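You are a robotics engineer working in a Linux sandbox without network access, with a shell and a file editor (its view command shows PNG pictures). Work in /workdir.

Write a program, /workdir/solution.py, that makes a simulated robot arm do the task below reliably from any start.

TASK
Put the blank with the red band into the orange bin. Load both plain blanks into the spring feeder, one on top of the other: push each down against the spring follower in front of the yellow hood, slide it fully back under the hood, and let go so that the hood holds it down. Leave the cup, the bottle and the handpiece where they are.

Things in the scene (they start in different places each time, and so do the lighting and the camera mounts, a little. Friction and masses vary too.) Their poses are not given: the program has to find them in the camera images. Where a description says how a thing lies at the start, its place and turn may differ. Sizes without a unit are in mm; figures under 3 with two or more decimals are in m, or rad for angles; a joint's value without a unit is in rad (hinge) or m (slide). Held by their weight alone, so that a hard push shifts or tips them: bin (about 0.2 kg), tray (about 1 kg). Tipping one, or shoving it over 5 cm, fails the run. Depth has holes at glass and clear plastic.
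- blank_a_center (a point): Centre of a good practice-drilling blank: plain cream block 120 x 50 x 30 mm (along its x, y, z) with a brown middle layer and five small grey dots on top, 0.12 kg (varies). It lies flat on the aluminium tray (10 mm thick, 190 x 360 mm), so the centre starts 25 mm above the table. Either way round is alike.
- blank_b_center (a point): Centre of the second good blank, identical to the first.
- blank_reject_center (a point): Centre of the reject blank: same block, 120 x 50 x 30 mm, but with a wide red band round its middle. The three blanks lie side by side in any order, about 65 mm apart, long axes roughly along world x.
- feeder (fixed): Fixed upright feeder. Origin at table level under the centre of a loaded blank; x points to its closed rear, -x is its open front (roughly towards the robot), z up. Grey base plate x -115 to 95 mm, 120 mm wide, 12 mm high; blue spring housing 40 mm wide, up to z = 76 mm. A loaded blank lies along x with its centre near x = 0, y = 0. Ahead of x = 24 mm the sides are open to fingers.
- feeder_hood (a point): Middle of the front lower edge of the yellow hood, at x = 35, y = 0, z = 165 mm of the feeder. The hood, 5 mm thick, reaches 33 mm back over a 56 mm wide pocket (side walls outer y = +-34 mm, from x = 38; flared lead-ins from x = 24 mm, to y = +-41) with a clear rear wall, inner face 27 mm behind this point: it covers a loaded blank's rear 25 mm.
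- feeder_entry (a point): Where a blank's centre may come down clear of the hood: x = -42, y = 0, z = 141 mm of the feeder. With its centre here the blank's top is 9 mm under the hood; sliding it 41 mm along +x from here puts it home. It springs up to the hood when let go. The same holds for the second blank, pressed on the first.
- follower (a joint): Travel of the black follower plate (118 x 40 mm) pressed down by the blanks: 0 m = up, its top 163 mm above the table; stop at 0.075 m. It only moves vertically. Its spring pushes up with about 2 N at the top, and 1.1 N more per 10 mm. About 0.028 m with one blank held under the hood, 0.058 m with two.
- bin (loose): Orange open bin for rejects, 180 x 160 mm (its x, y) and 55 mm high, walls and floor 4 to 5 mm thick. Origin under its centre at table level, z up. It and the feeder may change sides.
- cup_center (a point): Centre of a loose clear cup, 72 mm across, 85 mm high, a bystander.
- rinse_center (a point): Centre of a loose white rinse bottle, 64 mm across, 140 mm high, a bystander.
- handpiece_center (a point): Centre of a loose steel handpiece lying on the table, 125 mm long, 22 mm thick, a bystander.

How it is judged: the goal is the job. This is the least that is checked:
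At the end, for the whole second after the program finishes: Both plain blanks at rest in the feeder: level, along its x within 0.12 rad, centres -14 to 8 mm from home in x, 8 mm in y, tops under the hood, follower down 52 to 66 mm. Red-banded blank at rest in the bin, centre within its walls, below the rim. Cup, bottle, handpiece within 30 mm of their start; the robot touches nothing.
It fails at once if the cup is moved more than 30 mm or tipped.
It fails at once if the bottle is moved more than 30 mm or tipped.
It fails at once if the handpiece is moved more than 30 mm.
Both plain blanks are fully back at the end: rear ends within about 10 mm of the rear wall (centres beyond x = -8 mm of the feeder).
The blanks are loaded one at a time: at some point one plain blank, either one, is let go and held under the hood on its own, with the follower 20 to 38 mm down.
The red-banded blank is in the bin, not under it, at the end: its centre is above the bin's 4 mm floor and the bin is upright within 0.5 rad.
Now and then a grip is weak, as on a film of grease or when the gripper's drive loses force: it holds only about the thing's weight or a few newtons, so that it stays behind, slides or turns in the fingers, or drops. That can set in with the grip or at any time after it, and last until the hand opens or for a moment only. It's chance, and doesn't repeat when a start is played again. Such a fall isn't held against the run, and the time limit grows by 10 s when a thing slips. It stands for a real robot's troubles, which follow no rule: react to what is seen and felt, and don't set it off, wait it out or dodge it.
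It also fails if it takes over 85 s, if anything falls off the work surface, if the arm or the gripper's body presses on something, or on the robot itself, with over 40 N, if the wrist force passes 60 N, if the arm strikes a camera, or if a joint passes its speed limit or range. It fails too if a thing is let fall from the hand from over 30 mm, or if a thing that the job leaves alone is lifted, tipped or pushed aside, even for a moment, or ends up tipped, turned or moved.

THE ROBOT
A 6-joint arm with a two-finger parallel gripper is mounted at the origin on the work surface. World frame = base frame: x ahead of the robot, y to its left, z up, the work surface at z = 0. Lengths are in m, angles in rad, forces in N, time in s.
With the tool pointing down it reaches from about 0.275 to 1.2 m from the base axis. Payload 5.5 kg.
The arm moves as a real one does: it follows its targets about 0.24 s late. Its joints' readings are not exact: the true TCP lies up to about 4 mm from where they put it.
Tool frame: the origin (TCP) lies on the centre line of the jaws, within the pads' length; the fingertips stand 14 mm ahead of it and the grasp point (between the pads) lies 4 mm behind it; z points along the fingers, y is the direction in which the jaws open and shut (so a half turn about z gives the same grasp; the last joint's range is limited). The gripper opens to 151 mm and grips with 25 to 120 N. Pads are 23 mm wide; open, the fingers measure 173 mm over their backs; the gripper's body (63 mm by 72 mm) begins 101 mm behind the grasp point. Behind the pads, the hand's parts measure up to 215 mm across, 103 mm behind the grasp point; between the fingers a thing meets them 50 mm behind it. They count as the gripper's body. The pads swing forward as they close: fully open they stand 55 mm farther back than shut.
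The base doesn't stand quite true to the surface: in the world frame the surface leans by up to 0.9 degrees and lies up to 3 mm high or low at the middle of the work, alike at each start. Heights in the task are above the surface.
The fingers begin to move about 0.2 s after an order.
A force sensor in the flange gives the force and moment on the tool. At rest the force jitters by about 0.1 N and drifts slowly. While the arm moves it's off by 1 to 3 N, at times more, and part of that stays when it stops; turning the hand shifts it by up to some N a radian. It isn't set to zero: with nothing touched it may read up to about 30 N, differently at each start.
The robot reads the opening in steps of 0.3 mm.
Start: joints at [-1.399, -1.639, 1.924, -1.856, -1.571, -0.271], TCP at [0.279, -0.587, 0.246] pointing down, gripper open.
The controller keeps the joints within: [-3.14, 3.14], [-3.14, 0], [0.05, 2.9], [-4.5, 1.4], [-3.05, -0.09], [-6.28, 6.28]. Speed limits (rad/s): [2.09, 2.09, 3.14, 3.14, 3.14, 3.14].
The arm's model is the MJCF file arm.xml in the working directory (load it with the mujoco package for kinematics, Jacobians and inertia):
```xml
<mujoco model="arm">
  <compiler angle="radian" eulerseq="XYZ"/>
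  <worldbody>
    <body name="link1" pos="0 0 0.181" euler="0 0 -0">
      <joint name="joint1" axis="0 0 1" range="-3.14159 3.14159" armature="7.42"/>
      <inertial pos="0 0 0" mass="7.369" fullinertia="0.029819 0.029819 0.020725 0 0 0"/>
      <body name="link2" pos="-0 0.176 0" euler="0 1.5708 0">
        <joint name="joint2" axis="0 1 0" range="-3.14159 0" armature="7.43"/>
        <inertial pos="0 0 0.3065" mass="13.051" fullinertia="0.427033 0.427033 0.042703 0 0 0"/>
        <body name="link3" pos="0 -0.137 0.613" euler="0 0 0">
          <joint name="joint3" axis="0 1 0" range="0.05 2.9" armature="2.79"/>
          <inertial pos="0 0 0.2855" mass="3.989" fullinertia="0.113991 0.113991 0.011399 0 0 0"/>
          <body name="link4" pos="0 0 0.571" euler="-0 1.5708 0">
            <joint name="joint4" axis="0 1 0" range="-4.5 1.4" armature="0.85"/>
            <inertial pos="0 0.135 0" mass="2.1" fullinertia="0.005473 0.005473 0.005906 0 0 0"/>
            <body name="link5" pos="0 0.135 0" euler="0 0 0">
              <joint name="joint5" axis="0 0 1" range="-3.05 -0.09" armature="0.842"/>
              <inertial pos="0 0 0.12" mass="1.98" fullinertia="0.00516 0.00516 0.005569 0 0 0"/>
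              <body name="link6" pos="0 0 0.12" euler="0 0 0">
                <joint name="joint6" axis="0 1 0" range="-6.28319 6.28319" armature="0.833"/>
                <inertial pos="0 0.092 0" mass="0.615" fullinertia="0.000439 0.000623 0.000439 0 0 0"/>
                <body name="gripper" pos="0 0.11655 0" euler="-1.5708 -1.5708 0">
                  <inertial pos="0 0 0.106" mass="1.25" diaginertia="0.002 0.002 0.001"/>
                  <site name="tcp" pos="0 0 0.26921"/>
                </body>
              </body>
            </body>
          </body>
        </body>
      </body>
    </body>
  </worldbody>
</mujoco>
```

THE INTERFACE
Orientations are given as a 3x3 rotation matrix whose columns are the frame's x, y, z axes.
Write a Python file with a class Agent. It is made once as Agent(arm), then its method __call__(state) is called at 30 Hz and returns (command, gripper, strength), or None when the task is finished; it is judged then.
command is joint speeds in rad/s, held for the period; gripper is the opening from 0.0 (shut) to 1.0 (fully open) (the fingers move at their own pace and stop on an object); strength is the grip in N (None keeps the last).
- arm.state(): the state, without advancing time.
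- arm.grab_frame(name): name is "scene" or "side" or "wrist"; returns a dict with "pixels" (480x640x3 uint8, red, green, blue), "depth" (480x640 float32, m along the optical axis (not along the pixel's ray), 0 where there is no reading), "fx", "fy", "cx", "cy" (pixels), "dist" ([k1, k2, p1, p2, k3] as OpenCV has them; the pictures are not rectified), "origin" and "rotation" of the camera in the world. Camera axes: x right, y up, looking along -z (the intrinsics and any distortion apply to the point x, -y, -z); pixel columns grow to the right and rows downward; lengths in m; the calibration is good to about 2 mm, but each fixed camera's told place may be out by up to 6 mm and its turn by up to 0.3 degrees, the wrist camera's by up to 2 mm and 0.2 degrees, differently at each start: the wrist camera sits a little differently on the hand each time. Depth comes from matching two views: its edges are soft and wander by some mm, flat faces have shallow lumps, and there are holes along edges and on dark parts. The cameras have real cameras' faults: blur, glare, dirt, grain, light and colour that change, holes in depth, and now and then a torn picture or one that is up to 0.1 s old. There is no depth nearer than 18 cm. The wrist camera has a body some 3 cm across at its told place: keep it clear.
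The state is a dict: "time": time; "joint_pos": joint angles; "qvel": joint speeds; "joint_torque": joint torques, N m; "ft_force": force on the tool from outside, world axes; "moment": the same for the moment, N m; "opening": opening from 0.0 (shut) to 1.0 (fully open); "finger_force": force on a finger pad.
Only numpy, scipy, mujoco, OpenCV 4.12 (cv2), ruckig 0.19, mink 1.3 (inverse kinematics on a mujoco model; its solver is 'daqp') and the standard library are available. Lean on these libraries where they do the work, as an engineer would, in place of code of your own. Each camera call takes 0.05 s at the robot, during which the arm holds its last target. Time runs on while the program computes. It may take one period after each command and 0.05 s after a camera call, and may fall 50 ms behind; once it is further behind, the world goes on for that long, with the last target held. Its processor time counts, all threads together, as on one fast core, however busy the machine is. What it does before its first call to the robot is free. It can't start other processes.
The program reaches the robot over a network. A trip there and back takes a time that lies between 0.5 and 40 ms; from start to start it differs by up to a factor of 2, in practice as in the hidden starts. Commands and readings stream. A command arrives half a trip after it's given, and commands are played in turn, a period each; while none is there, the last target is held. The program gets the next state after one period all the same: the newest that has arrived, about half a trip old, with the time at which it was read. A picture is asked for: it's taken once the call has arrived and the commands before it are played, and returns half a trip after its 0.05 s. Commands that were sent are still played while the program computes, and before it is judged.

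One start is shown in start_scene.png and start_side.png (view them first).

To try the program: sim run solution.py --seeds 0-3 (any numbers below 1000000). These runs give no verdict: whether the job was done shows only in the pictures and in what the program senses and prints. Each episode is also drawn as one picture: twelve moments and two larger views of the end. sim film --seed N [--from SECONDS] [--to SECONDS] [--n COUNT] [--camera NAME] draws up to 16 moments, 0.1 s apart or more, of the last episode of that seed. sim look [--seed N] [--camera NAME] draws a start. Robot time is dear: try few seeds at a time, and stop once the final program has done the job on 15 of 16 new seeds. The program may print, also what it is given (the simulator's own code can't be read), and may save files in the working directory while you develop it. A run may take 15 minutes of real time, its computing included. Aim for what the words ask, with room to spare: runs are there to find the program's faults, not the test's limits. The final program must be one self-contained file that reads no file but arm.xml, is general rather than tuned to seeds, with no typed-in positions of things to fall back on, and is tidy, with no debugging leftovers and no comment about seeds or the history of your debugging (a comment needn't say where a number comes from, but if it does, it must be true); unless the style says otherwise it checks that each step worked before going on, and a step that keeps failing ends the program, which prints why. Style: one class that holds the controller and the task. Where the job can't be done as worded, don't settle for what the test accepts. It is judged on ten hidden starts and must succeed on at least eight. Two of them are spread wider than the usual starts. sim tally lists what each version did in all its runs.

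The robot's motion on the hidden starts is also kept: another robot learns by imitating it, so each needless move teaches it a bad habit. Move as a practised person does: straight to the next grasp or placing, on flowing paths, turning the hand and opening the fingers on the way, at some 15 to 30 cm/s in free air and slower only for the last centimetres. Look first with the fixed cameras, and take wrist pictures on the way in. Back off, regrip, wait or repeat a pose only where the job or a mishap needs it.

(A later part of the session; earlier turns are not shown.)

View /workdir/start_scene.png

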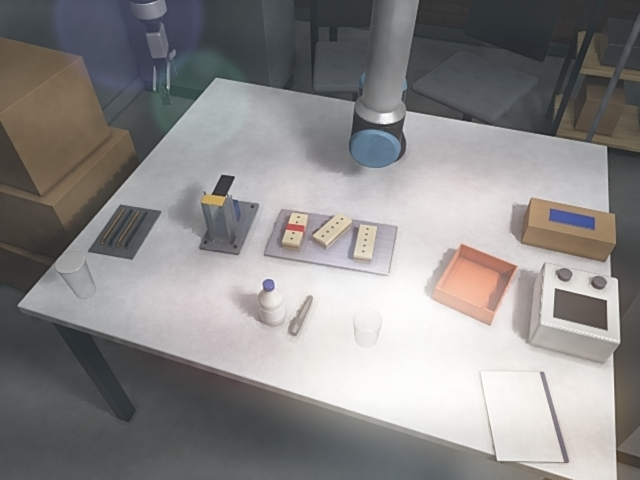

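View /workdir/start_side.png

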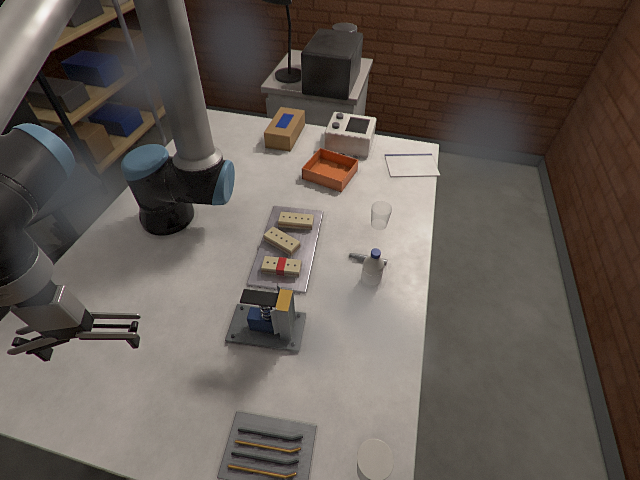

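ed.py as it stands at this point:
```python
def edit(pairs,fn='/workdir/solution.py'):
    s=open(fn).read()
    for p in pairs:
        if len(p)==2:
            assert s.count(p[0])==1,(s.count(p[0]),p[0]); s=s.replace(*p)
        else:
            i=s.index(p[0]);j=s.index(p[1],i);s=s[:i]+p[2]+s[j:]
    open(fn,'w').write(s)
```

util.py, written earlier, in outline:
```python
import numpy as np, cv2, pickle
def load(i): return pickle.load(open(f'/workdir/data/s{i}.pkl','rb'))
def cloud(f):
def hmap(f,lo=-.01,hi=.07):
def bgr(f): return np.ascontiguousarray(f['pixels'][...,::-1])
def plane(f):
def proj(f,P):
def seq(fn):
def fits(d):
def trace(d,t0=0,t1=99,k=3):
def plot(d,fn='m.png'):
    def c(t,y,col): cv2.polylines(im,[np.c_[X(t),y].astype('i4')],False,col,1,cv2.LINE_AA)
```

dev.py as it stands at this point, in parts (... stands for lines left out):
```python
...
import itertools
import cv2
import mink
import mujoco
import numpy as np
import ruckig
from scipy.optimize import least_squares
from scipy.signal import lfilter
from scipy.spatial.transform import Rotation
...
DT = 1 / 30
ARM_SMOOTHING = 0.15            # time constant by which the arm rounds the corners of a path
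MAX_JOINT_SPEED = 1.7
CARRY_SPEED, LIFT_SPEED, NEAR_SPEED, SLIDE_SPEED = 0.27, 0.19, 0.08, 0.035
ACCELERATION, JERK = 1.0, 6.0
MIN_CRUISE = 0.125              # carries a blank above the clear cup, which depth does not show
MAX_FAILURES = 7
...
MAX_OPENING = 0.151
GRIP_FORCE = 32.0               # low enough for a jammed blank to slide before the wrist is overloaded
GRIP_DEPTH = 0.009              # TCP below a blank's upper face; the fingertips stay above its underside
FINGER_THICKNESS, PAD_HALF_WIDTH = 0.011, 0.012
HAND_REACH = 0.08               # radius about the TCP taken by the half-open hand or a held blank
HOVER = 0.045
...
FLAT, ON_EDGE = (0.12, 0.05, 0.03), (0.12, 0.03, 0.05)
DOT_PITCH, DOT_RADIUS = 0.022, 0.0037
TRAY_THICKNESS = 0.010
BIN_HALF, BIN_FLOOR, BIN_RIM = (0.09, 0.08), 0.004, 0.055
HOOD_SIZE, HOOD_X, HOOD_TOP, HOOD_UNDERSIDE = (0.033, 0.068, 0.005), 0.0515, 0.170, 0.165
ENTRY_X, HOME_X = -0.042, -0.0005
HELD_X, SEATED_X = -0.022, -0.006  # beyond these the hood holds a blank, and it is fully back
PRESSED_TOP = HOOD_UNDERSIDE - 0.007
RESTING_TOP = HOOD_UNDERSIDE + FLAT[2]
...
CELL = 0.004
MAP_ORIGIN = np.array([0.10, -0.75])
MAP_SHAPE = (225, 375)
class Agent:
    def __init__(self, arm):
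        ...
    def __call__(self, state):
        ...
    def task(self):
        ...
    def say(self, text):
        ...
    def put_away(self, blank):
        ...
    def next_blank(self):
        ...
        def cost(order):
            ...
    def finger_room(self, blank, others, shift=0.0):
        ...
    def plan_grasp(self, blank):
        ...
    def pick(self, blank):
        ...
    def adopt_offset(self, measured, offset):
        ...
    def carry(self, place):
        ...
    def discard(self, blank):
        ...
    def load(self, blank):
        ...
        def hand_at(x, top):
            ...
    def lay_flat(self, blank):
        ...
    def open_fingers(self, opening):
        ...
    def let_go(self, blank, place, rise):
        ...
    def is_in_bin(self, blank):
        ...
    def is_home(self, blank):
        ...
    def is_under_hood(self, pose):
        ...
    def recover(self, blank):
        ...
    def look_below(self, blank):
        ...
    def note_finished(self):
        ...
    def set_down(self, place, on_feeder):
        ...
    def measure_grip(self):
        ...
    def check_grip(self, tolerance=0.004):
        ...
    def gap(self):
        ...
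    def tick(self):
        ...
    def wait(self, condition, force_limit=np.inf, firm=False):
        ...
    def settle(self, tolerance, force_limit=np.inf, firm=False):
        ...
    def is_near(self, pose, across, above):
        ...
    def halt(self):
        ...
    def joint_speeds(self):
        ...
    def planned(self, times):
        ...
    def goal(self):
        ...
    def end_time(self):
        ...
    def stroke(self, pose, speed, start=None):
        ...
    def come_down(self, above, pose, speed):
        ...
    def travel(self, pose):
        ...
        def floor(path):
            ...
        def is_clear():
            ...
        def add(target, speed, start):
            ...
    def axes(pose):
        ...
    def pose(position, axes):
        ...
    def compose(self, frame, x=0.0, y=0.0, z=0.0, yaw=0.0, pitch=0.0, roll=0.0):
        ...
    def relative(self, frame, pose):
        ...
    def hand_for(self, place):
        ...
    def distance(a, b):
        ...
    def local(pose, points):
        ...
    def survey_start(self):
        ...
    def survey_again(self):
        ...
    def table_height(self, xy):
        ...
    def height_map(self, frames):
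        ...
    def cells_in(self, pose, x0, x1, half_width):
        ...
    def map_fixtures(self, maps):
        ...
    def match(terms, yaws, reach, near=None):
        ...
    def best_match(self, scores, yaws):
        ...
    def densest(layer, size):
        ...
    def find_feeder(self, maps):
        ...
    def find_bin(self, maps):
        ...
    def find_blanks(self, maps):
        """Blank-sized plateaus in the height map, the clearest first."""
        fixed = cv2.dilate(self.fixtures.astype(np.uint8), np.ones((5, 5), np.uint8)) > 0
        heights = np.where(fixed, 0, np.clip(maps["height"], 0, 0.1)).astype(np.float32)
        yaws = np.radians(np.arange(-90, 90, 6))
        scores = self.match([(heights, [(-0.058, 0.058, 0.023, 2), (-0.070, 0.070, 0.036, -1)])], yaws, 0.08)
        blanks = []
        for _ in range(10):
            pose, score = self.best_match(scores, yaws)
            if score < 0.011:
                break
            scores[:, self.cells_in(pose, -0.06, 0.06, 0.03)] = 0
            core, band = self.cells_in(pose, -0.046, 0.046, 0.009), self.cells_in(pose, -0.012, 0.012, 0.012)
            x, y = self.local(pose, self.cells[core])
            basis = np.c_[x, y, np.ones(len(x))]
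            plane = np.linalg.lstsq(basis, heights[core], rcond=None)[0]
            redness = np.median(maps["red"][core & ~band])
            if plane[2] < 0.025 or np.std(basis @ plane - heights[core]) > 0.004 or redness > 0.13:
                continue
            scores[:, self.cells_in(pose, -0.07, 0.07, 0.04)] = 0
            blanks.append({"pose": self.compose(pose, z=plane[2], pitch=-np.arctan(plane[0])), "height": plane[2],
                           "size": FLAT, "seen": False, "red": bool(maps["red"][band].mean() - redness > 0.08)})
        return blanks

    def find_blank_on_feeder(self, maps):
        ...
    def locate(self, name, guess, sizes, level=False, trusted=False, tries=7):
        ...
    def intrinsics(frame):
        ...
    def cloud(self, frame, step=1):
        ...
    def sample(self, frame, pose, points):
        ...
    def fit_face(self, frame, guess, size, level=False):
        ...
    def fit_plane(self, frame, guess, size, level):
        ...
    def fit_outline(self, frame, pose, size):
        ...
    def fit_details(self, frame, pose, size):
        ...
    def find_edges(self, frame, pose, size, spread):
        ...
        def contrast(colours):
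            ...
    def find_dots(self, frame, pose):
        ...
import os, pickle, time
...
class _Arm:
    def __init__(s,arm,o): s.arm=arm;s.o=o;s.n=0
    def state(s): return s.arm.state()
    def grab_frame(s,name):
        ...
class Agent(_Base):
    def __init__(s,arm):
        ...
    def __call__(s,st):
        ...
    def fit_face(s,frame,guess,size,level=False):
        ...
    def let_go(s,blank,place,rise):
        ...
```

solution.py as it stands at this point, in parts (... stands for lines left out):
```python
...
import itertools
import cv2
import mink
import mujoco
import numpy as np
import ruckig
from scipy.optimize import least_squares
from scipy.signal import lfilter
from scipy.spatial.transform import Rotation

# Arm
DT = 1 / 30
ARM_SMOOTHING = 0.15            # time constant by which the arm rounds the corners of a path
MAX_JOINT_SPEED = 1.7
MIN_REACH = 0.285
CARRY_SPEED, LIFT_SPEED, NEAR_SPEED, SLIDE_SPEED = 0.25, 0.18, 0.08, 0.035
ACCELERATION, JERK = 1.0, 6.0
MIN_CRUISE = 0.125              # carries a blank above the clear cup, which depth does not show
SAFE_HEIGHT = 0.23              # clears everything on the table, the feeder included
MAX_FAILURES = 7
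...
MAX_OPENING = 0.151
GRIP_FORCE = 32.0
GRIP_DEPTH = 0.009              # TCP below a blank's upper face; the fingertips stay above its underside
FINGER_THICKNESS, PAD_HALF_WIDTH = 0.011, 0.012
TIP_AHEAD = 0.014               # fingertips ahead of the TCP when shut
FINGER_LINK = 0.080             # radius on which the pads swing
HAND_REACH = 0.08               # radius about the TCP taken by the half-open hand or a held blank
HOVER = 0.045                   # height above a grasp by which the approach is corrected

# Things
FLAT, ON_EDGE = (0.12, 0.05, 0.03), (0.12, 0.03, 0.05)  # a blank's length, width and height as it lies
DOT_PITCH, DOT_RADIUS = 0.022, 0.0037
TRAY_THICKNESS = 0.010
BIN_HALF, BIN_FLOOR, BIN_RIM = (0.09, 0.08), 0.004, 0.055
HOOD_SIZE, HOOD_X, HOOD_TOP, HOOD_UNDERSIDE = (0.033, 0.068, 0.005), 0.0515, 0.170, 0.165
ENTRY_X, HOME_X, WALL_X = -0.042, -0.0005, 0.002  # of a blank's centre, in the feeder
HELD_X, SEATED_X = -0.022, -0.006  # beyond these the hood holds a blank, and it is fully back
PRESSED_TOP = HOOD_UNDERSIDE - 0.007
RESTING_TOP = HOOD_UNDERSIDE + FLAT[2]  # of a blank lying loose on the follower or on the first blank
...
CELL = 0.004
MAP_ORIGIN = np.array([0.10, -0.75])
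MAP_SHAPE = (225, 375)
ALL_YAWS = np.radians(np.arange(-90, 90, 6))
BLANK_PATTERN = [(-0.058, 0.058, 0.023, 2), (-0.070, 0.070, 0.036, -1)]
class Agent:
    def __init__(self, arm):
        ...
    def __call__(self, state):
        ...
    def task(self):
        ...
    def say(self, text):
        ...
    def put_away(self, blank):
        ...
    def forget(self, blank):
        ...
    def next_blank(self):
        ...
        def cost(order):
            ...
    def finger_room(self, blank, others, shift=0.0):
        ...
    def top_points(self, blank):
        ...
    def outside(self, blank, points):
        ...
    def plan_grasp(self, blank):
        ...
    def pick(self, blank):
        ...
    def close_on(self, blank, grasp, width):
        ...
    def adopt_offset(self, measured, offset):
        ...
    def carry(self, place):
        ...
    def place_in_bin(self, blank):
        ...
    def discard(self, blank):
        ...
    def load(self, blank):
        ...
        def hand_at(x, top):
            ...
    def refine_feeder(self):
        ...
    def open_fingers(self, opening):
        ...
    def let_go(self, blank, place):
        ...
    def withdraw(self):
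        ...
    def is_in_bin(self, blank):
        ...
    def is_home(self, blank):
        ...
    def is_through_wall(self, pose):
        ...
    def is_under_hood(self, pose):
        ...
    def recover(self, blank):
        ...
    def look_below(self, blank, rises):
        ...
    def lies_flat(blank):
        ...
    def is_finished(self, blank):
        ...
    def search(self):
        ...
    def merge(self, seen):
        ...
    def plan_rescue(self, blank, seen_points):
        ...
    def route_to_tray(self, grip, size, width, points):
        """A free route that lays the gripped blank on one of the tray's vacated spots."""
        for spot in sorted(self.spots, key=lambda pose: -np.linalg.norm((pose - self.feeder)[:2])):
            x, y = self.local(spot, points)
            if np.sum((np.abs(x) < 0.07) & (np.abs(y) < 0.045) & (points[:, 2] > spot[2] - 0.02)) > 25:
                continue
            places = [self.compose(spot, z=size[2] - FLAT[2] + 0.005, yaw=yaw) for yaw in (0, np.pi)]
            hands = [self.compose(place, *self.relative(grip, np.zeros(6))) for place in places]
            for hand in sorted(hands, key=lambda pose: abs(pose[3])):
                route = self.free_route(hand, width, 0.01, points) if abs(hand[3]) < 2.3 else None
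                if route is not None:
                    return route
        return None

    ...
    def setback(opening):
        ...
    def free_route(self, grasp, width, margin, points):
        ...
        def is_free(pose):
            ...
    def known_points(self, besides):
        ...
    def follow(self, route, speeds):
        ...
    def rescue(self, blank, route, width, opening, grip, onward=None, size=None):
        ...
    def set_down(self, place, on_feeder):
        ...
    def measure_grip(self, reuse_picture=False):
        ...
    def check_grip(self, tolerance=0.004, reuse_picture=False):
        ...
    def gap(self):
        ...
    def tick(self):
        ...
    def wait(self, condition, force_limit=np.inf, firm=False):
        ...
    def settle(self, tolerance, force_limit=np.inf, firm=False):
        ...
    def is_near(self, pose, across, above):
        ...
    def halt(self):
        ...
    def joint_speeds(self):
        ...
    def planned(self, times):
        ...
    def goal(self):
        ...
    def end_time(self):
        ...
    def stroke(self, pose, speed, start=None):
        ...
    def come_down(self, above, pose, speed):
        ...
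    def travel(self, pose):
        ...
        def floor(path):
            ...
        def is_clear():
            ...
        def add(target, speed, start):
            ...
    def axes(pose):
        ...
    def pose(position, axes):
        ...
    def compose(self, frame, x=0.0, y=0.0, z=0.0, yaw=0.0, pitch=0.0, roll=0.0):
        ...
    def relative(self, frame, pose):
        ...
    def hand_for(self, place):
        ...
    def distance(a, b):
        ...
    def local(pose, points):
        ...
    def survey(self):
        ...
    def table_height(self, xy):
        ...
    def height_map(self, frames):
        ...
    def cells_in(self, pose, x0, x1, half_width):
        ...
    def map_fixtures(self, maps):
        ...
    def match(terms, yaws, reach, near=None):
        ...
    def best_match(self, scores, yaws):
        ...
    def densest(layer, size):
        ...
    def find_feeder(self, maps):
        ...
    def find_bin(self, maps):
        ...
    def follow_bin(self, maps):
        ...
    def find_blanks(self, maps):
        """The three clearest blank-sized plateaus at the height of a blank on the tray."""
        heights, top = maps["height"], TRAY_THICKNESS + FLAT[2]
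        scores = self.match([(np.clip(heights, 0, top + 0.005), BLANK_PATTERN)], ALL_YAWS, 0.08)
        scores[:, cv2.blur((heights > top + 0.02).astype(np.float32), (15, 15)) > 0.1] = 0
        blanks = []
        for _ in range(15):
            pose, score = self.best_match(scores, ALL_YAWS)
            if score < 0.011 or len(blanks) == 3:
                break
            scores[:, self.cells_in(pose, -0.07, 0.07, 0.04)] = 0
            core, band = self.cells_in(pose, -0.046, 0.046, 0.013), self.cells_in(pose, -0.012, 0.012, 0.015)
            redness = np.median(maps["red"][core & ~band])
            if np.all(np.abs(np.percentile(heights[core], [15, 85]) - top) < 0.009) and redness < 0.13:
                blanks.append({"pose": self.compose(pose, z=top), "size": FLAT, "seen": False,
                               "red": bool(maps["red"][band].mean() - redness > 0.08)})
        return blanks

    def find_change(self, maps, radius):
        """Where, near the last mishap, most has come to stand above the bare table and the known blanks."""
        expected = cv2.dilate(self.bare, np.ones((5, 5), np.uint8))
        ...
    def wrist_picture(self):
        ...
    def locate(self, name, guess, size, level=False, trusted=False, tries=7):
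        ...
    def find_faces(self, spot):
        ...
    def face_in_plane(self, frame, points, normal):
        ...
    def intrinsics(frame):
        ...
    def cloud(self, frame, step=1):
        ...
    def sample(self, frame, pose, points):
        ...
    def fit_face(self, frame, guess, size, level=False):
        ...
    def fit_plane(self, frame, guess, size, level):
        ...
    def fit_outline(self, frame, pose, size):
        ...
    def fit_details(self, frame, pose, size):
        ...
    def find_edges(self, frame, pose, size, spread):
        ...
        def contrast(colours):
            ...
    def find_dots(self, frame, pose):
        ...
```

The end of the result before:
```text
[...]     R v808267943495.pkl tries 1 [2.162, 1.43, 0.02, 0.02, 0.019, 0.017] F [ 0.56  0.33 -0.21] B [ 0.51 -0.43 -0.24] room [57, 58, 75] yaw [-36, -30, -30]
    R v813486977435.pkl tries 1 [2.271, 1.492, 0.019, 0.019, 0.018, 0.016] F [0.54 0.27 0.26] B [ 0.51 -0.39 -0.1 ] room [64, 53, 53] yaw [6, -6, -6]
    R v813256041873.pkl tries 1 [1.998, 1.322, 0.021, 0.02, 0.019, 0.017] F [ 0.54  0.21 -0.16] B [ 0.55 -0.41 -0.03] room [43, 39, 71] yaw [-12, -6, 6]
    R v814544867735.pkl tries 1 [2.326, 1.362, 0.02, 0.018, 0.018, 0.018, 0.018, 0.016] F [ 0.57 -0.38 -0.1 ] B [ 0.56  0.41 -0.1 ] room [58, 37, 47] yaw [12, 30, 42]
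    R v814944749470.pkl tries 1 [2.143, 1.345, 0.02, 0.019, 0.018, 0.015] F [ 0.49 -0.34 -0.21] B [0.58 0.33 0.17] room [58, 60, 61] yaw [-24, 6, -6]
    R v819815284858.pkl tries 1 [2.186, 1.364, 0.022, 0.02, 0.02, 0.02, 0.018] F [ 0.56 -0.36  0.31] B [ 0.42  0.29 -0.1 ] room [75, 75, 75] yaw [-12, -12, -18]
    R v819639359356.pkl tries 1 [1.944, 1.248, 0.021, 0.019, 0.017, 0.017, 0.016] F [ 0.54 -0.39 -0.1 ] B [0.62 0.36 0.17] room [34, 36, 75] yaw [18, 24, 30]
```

```bash
cd /workdir; python - <<'E'
from ed import edit
edit([
('"""The three clearest blank-sized plateaus at the height of a blank on the tray."""','"""The clearest three blank-sized plateaus that are as high and as close together as blanks on the tray."""'),
("if score < 0.011 or len(blanks) == 3:","if score < 0.011:"),
('''- redness > 0.08)})
        return blanks
''','''- redness > 0.08)})
            for trio in itertools.combinations(blanks, 3):
                if pdist([blank["pose"][:2] for blank in trio]).max() < TRAY_LENGTH:
                    return list(trio)
        return []
'''),
("TRAY_THICKNESS = 0.010","TRAY_LENGTH, TRAY_THICKNESS = 0.36, 0.010"),
("from scipy.spatial.transform","from scipy.spatial.distance import pdist\nfrom scipy.spatial.transform"),
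])
E
cat > t8.py <<'E'
from util import *
from solution import *
import glob
a=Agent(None);ok=0;G=glob.glob('data/v*.pkl')
for fn in G:
    m=a.height_map(pickle.load(open(fn,'rb')));a.table=m['table'];ok+=sorted(b['red'] for b in a.find_blanks(m))==[False,False,True]
print(ok,len(G))
E
python t8.py; cat solution.py devtail.py edge.py > i2.py; sim run i2.py --seeds 5
```

```text
30 30
seed 5: ran (58.94 s, 0.81 s of it while the program computed)
  peaks (forces smoothed over 0.04 s; joint_speed as a share of its limit): {'wrist_N': 38.22, 'joint_speed': 0.54}
  printed:
    /workdir/data/r9842963875
     16.1 s: INJECT on edge
     19.5 s: faces at [ 0.496 -0.1    0.037]: 2 (frame 10)
     19.5 s: rescue red=False (0.12, 0.03, 0.05) [495.0, -91.0, 55.0, -18.0, -0.0, -1.0] infeeder [-71. 221.] -> w=0.12 o=0.138 grip=[-11.0, 0.0, 22.0, -90.0, 0.0, 45.0] onward=True
     40.3 s: left plain at [-0.2, -0.2, 165.1, -0.2, 0.0, 0.0]
     47.9 s: left red at [-0.1, -0.1, 34.1, -0.1, -0.1, -0.5]
     57.1 s: left plain at [-2.5, -0.2, 165.3, -0.5, -0.0, 0.1]
     57.1 s: done: the reject is in the bin and both plain blanks are in the feeder
seed 5 drawn, picture: /workdir/pics/film_66_5.png
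1 run
```

```bash
cd /workdir; python -c "
from util import *
plot('r9842963875','m2.png');fits('r9842963875')" | tail -8
```

View /workdir/m2.png

```text
24 49.69 blank 0.05 [516.9  36.8  34.4  -5.2  -0.1  -0.1] [519.6  36.1  35.   -5.9   0.   -0.1]
25 51.83 grip 0.05 [0. 0. 9. 0. 0. 0.] [-0.5 -0.2  8.5  0.4 -0.2 -0.1]
26 53.33 hood 0.068 [ 619.1 -309.2  164.4    3.2    0.     0. ] [ 619.5 -309.3  164.3    3.     0.     0. ]
26 53.42 grip 0.05 [-0.5 -0.2  8.5  0.4 -0.2 -0.1] [-0.7 -0.3  8.4  0.6 -0.1  0. ]
27 54.02 grip 0.05 [-0.7 -0.3  8.4  0.6 -0.1  0. ] [-0.7 -0.2  8.4  0.4 -0.2 -0.1]
27 54.12 hood 0.068 [ 619.5 -309.3  164.3    3.     0.     0. ] [ 619.2 -309.2  164.2    3.2    0.     0. ]
28 54.56 grip 0.05 [-0.7 -0.2  8.4  0.4 -0.2 -0.1] [-0.7 -0.2  8.4  0.5 -0.2 -0.2]
29 56.96 blank 0.05 [ 567.3 -312.1  159.3    3.2    0.     0. ] [ 565.3 -312.4  159.6    2.8   -0.     0.1]
```

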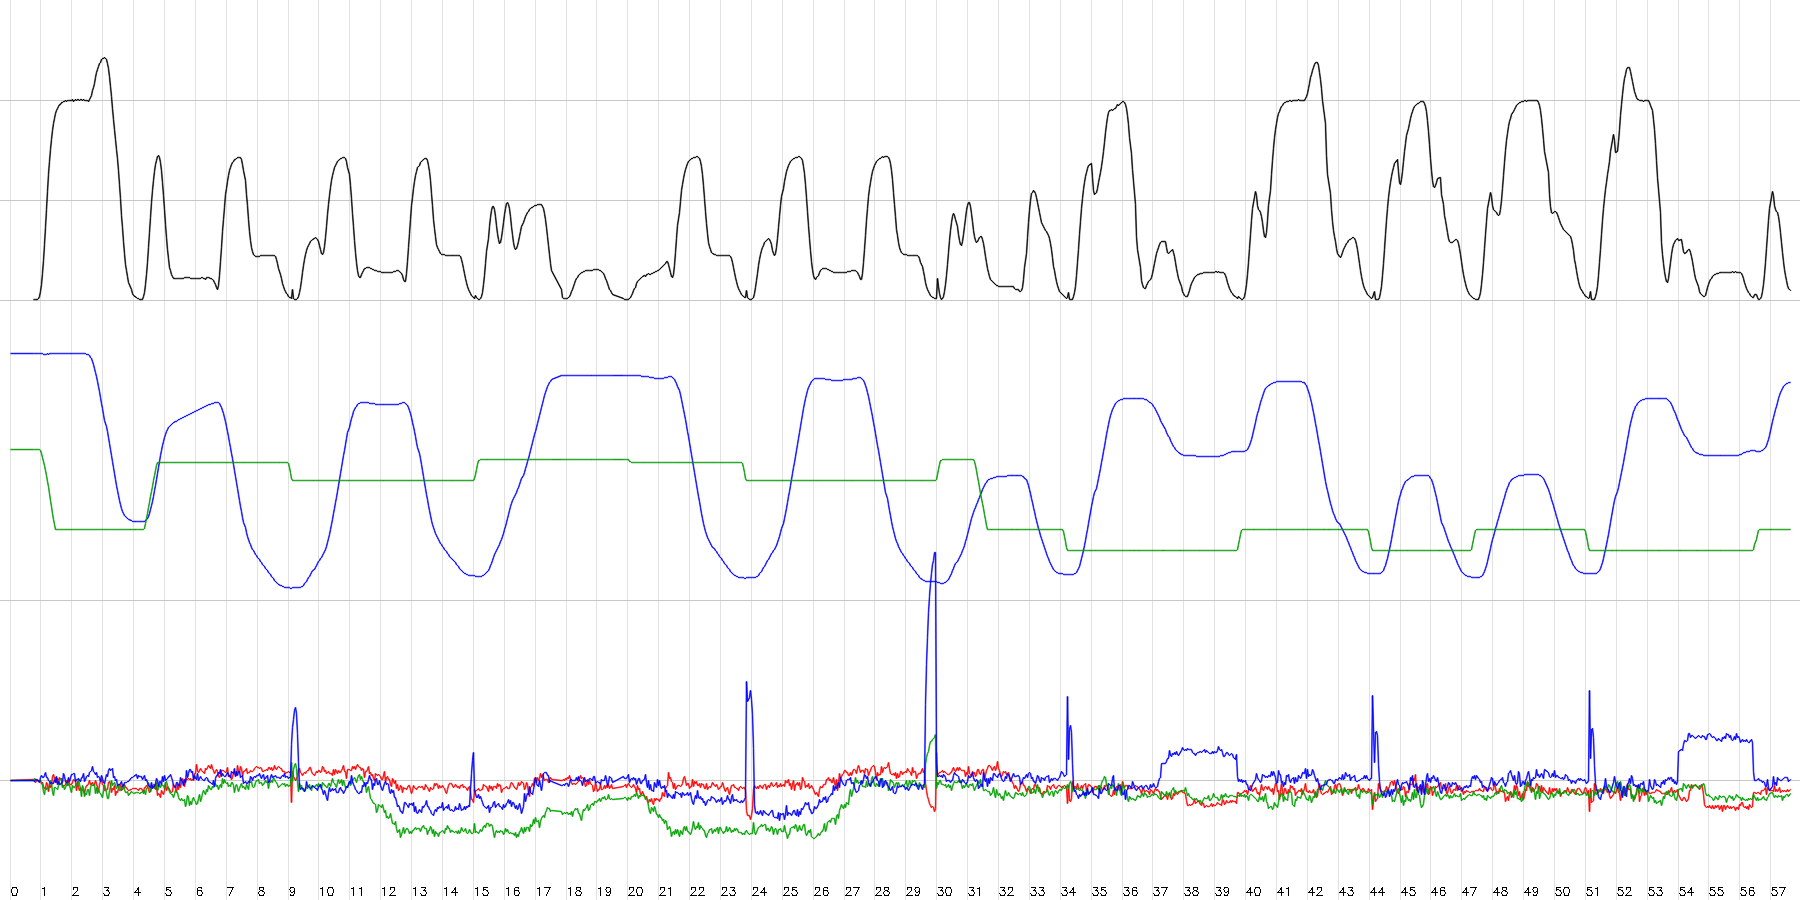

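```bash
cd /workdir; python - <<'E'
from ed import edit
edit([
("z=size[2] - FLAT[2] + 0.005, yaw","z=size[2] - FLAT[2] + RELAY_GAP, yaw"),
("\n# Things\n","RELAY_GAP = 0.011               # left under a blank held by its ends, where the grip is not measured\n\n# Things\n"),
])
E
sed -n 32,46p solution.py; sim run solution.py --seeds 200-207
```

```text
MAX_FAILURES = 7

# Hand
MAX_OPENING = 0.151
GRIP_FORCE = 32.0
GRIP_DEPTH = 0.009              # TCP below a blank's upper face; the fingertips stay above its underside
FINGER_THICKNESS, PAD_HALF_WIDTH = 0.011, 0.012
TIP_AHEAD = 0.014               # fingertips ahead of the TCP when shut
FINGER_LINK = 0.080             # radius on which the pads swing
HAND_REACH = 0.08               # radius about the TCP taken by the half-open hand or a held blank
HOVER = 0.045                   # height above a grasp by which the approach is corrected
RELAY_GAP = 0.011               # left under a blank held by its ends, where the grip is not measured

# Things
FLAT, ON_EDGE = (0.12, 0.05, 0.03), (0.12, 0.03, 0.05)  # a blank's length, width and height as it lies
seed 200: ran (30.59 s, 0.57 s of it while the program computed)
  peaks (forces smoothed over 0.04 s; joint_speed as a share of its limit): {'wrist_N': 9.5, 'joint_speed': 0.3}
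  printed:
     28.7 s: done: the reject is in the bin and both plain blanks are in the feeder
seed 201: ran (35.35 s, 0.59 s of it while the program computed)
  peaks (forces smoothed over 0.04 s; joint_speed as a share of its limit): {'wrist_N': 9.52, 'joint_speed': 0.24}
  printed:
     23.3 s: the grip has gone weak
     27.4 s: the blank has shifted 4 mm in the fingers
     33.5 s: done: the reject is in the bin and both plain blanks are in the feeder
seed 202: ran (29.7 s, 0.6 s of it while the program computed)
  peaks (forces smoothed over 0.04 s; joint_speed as a share of its limit): {'wrist_N': 9.1, 'joint_speed': 0.25}
  printed:
     27.8 s: done: the reject is in the bin and both plain blanks are in the feeder
seed 203: ran (37.03 s, 0.62 s of it while the program computed)
  peaks (forces smoothed over 0.04 s; joint_speed as a share of its limit): {'wrist_N': 7.91, 'joint_speed': 0.32}
  printed:
     35.1 s: done: the reject is in the bin and both plain blanks are in the feeder
seed 204: ran (29.77 s, 0.53 s of it while the program computed)
  peaks (forces smoothed over 0.04 s; joint_speed as a share of its limit): {'wrist_N': 9.84, 'joint_speed': 0.32}
  printed:
     27.9 s: done: the reject is in the bin and both plain blanks are in the feeder
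seed 205: ran (31.03 s, 0.52 s of it while the program computed)
  peaks (forces smoothed over 0.04 s; joint_speed as a share of its limit): {'wrist_N': 9.13, 'joint_speed': 0.51}
  printed:
     29.1 s: done: the reject is in the bin and both plain blanks are in the feeder
seed 206: ran (30.7 s, 0.56 s of it while the program computed)
  peaks (forces smoothed over 0.04 s; joint_speed as a share of its limit): {'wrist_N': 9.27, 'joint_speed': 0.31}
  printed:
     28.8 s: done: the reject is in the bin and both plain blanks are in the feeder
seed 207: ran (37.52 s, 0.56 s of it while the program computed)
  peaks (forces smoothed over 0.04 s; joint_speed as a share of its limit): {'wrist_N': 9.67, 'joint_speed': 0.35}
  printed:
      5.8 s: the grip has gone weak
     10.2 s: the grip has gone weak
     12.8 s: the grip has gone weak
     35.6 s: done: the reject is in the bin and both plain blanks are in the feeder
seed 200 drawn, picture: /workdir/pics/film_74_200.png
seed 201 drawn, picture: /workdir/pics/film_74_201.png
seed 202 drawn, picture: /workdir/pics/film_74_202.png
seed 203 drawn, picture: /workdir/pics/film_74_203.png
seed 204 drawn, picture: /workdir/pics/film_74_204.png
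seed 205 drawn, picture: /workdir/pics/film_74_205.png
seed 206 drawn, picture: /workdir/pics/film_74_206.png
seed 207 drawn, picture: /workdir/pics/film_74_207.png
8 run
```

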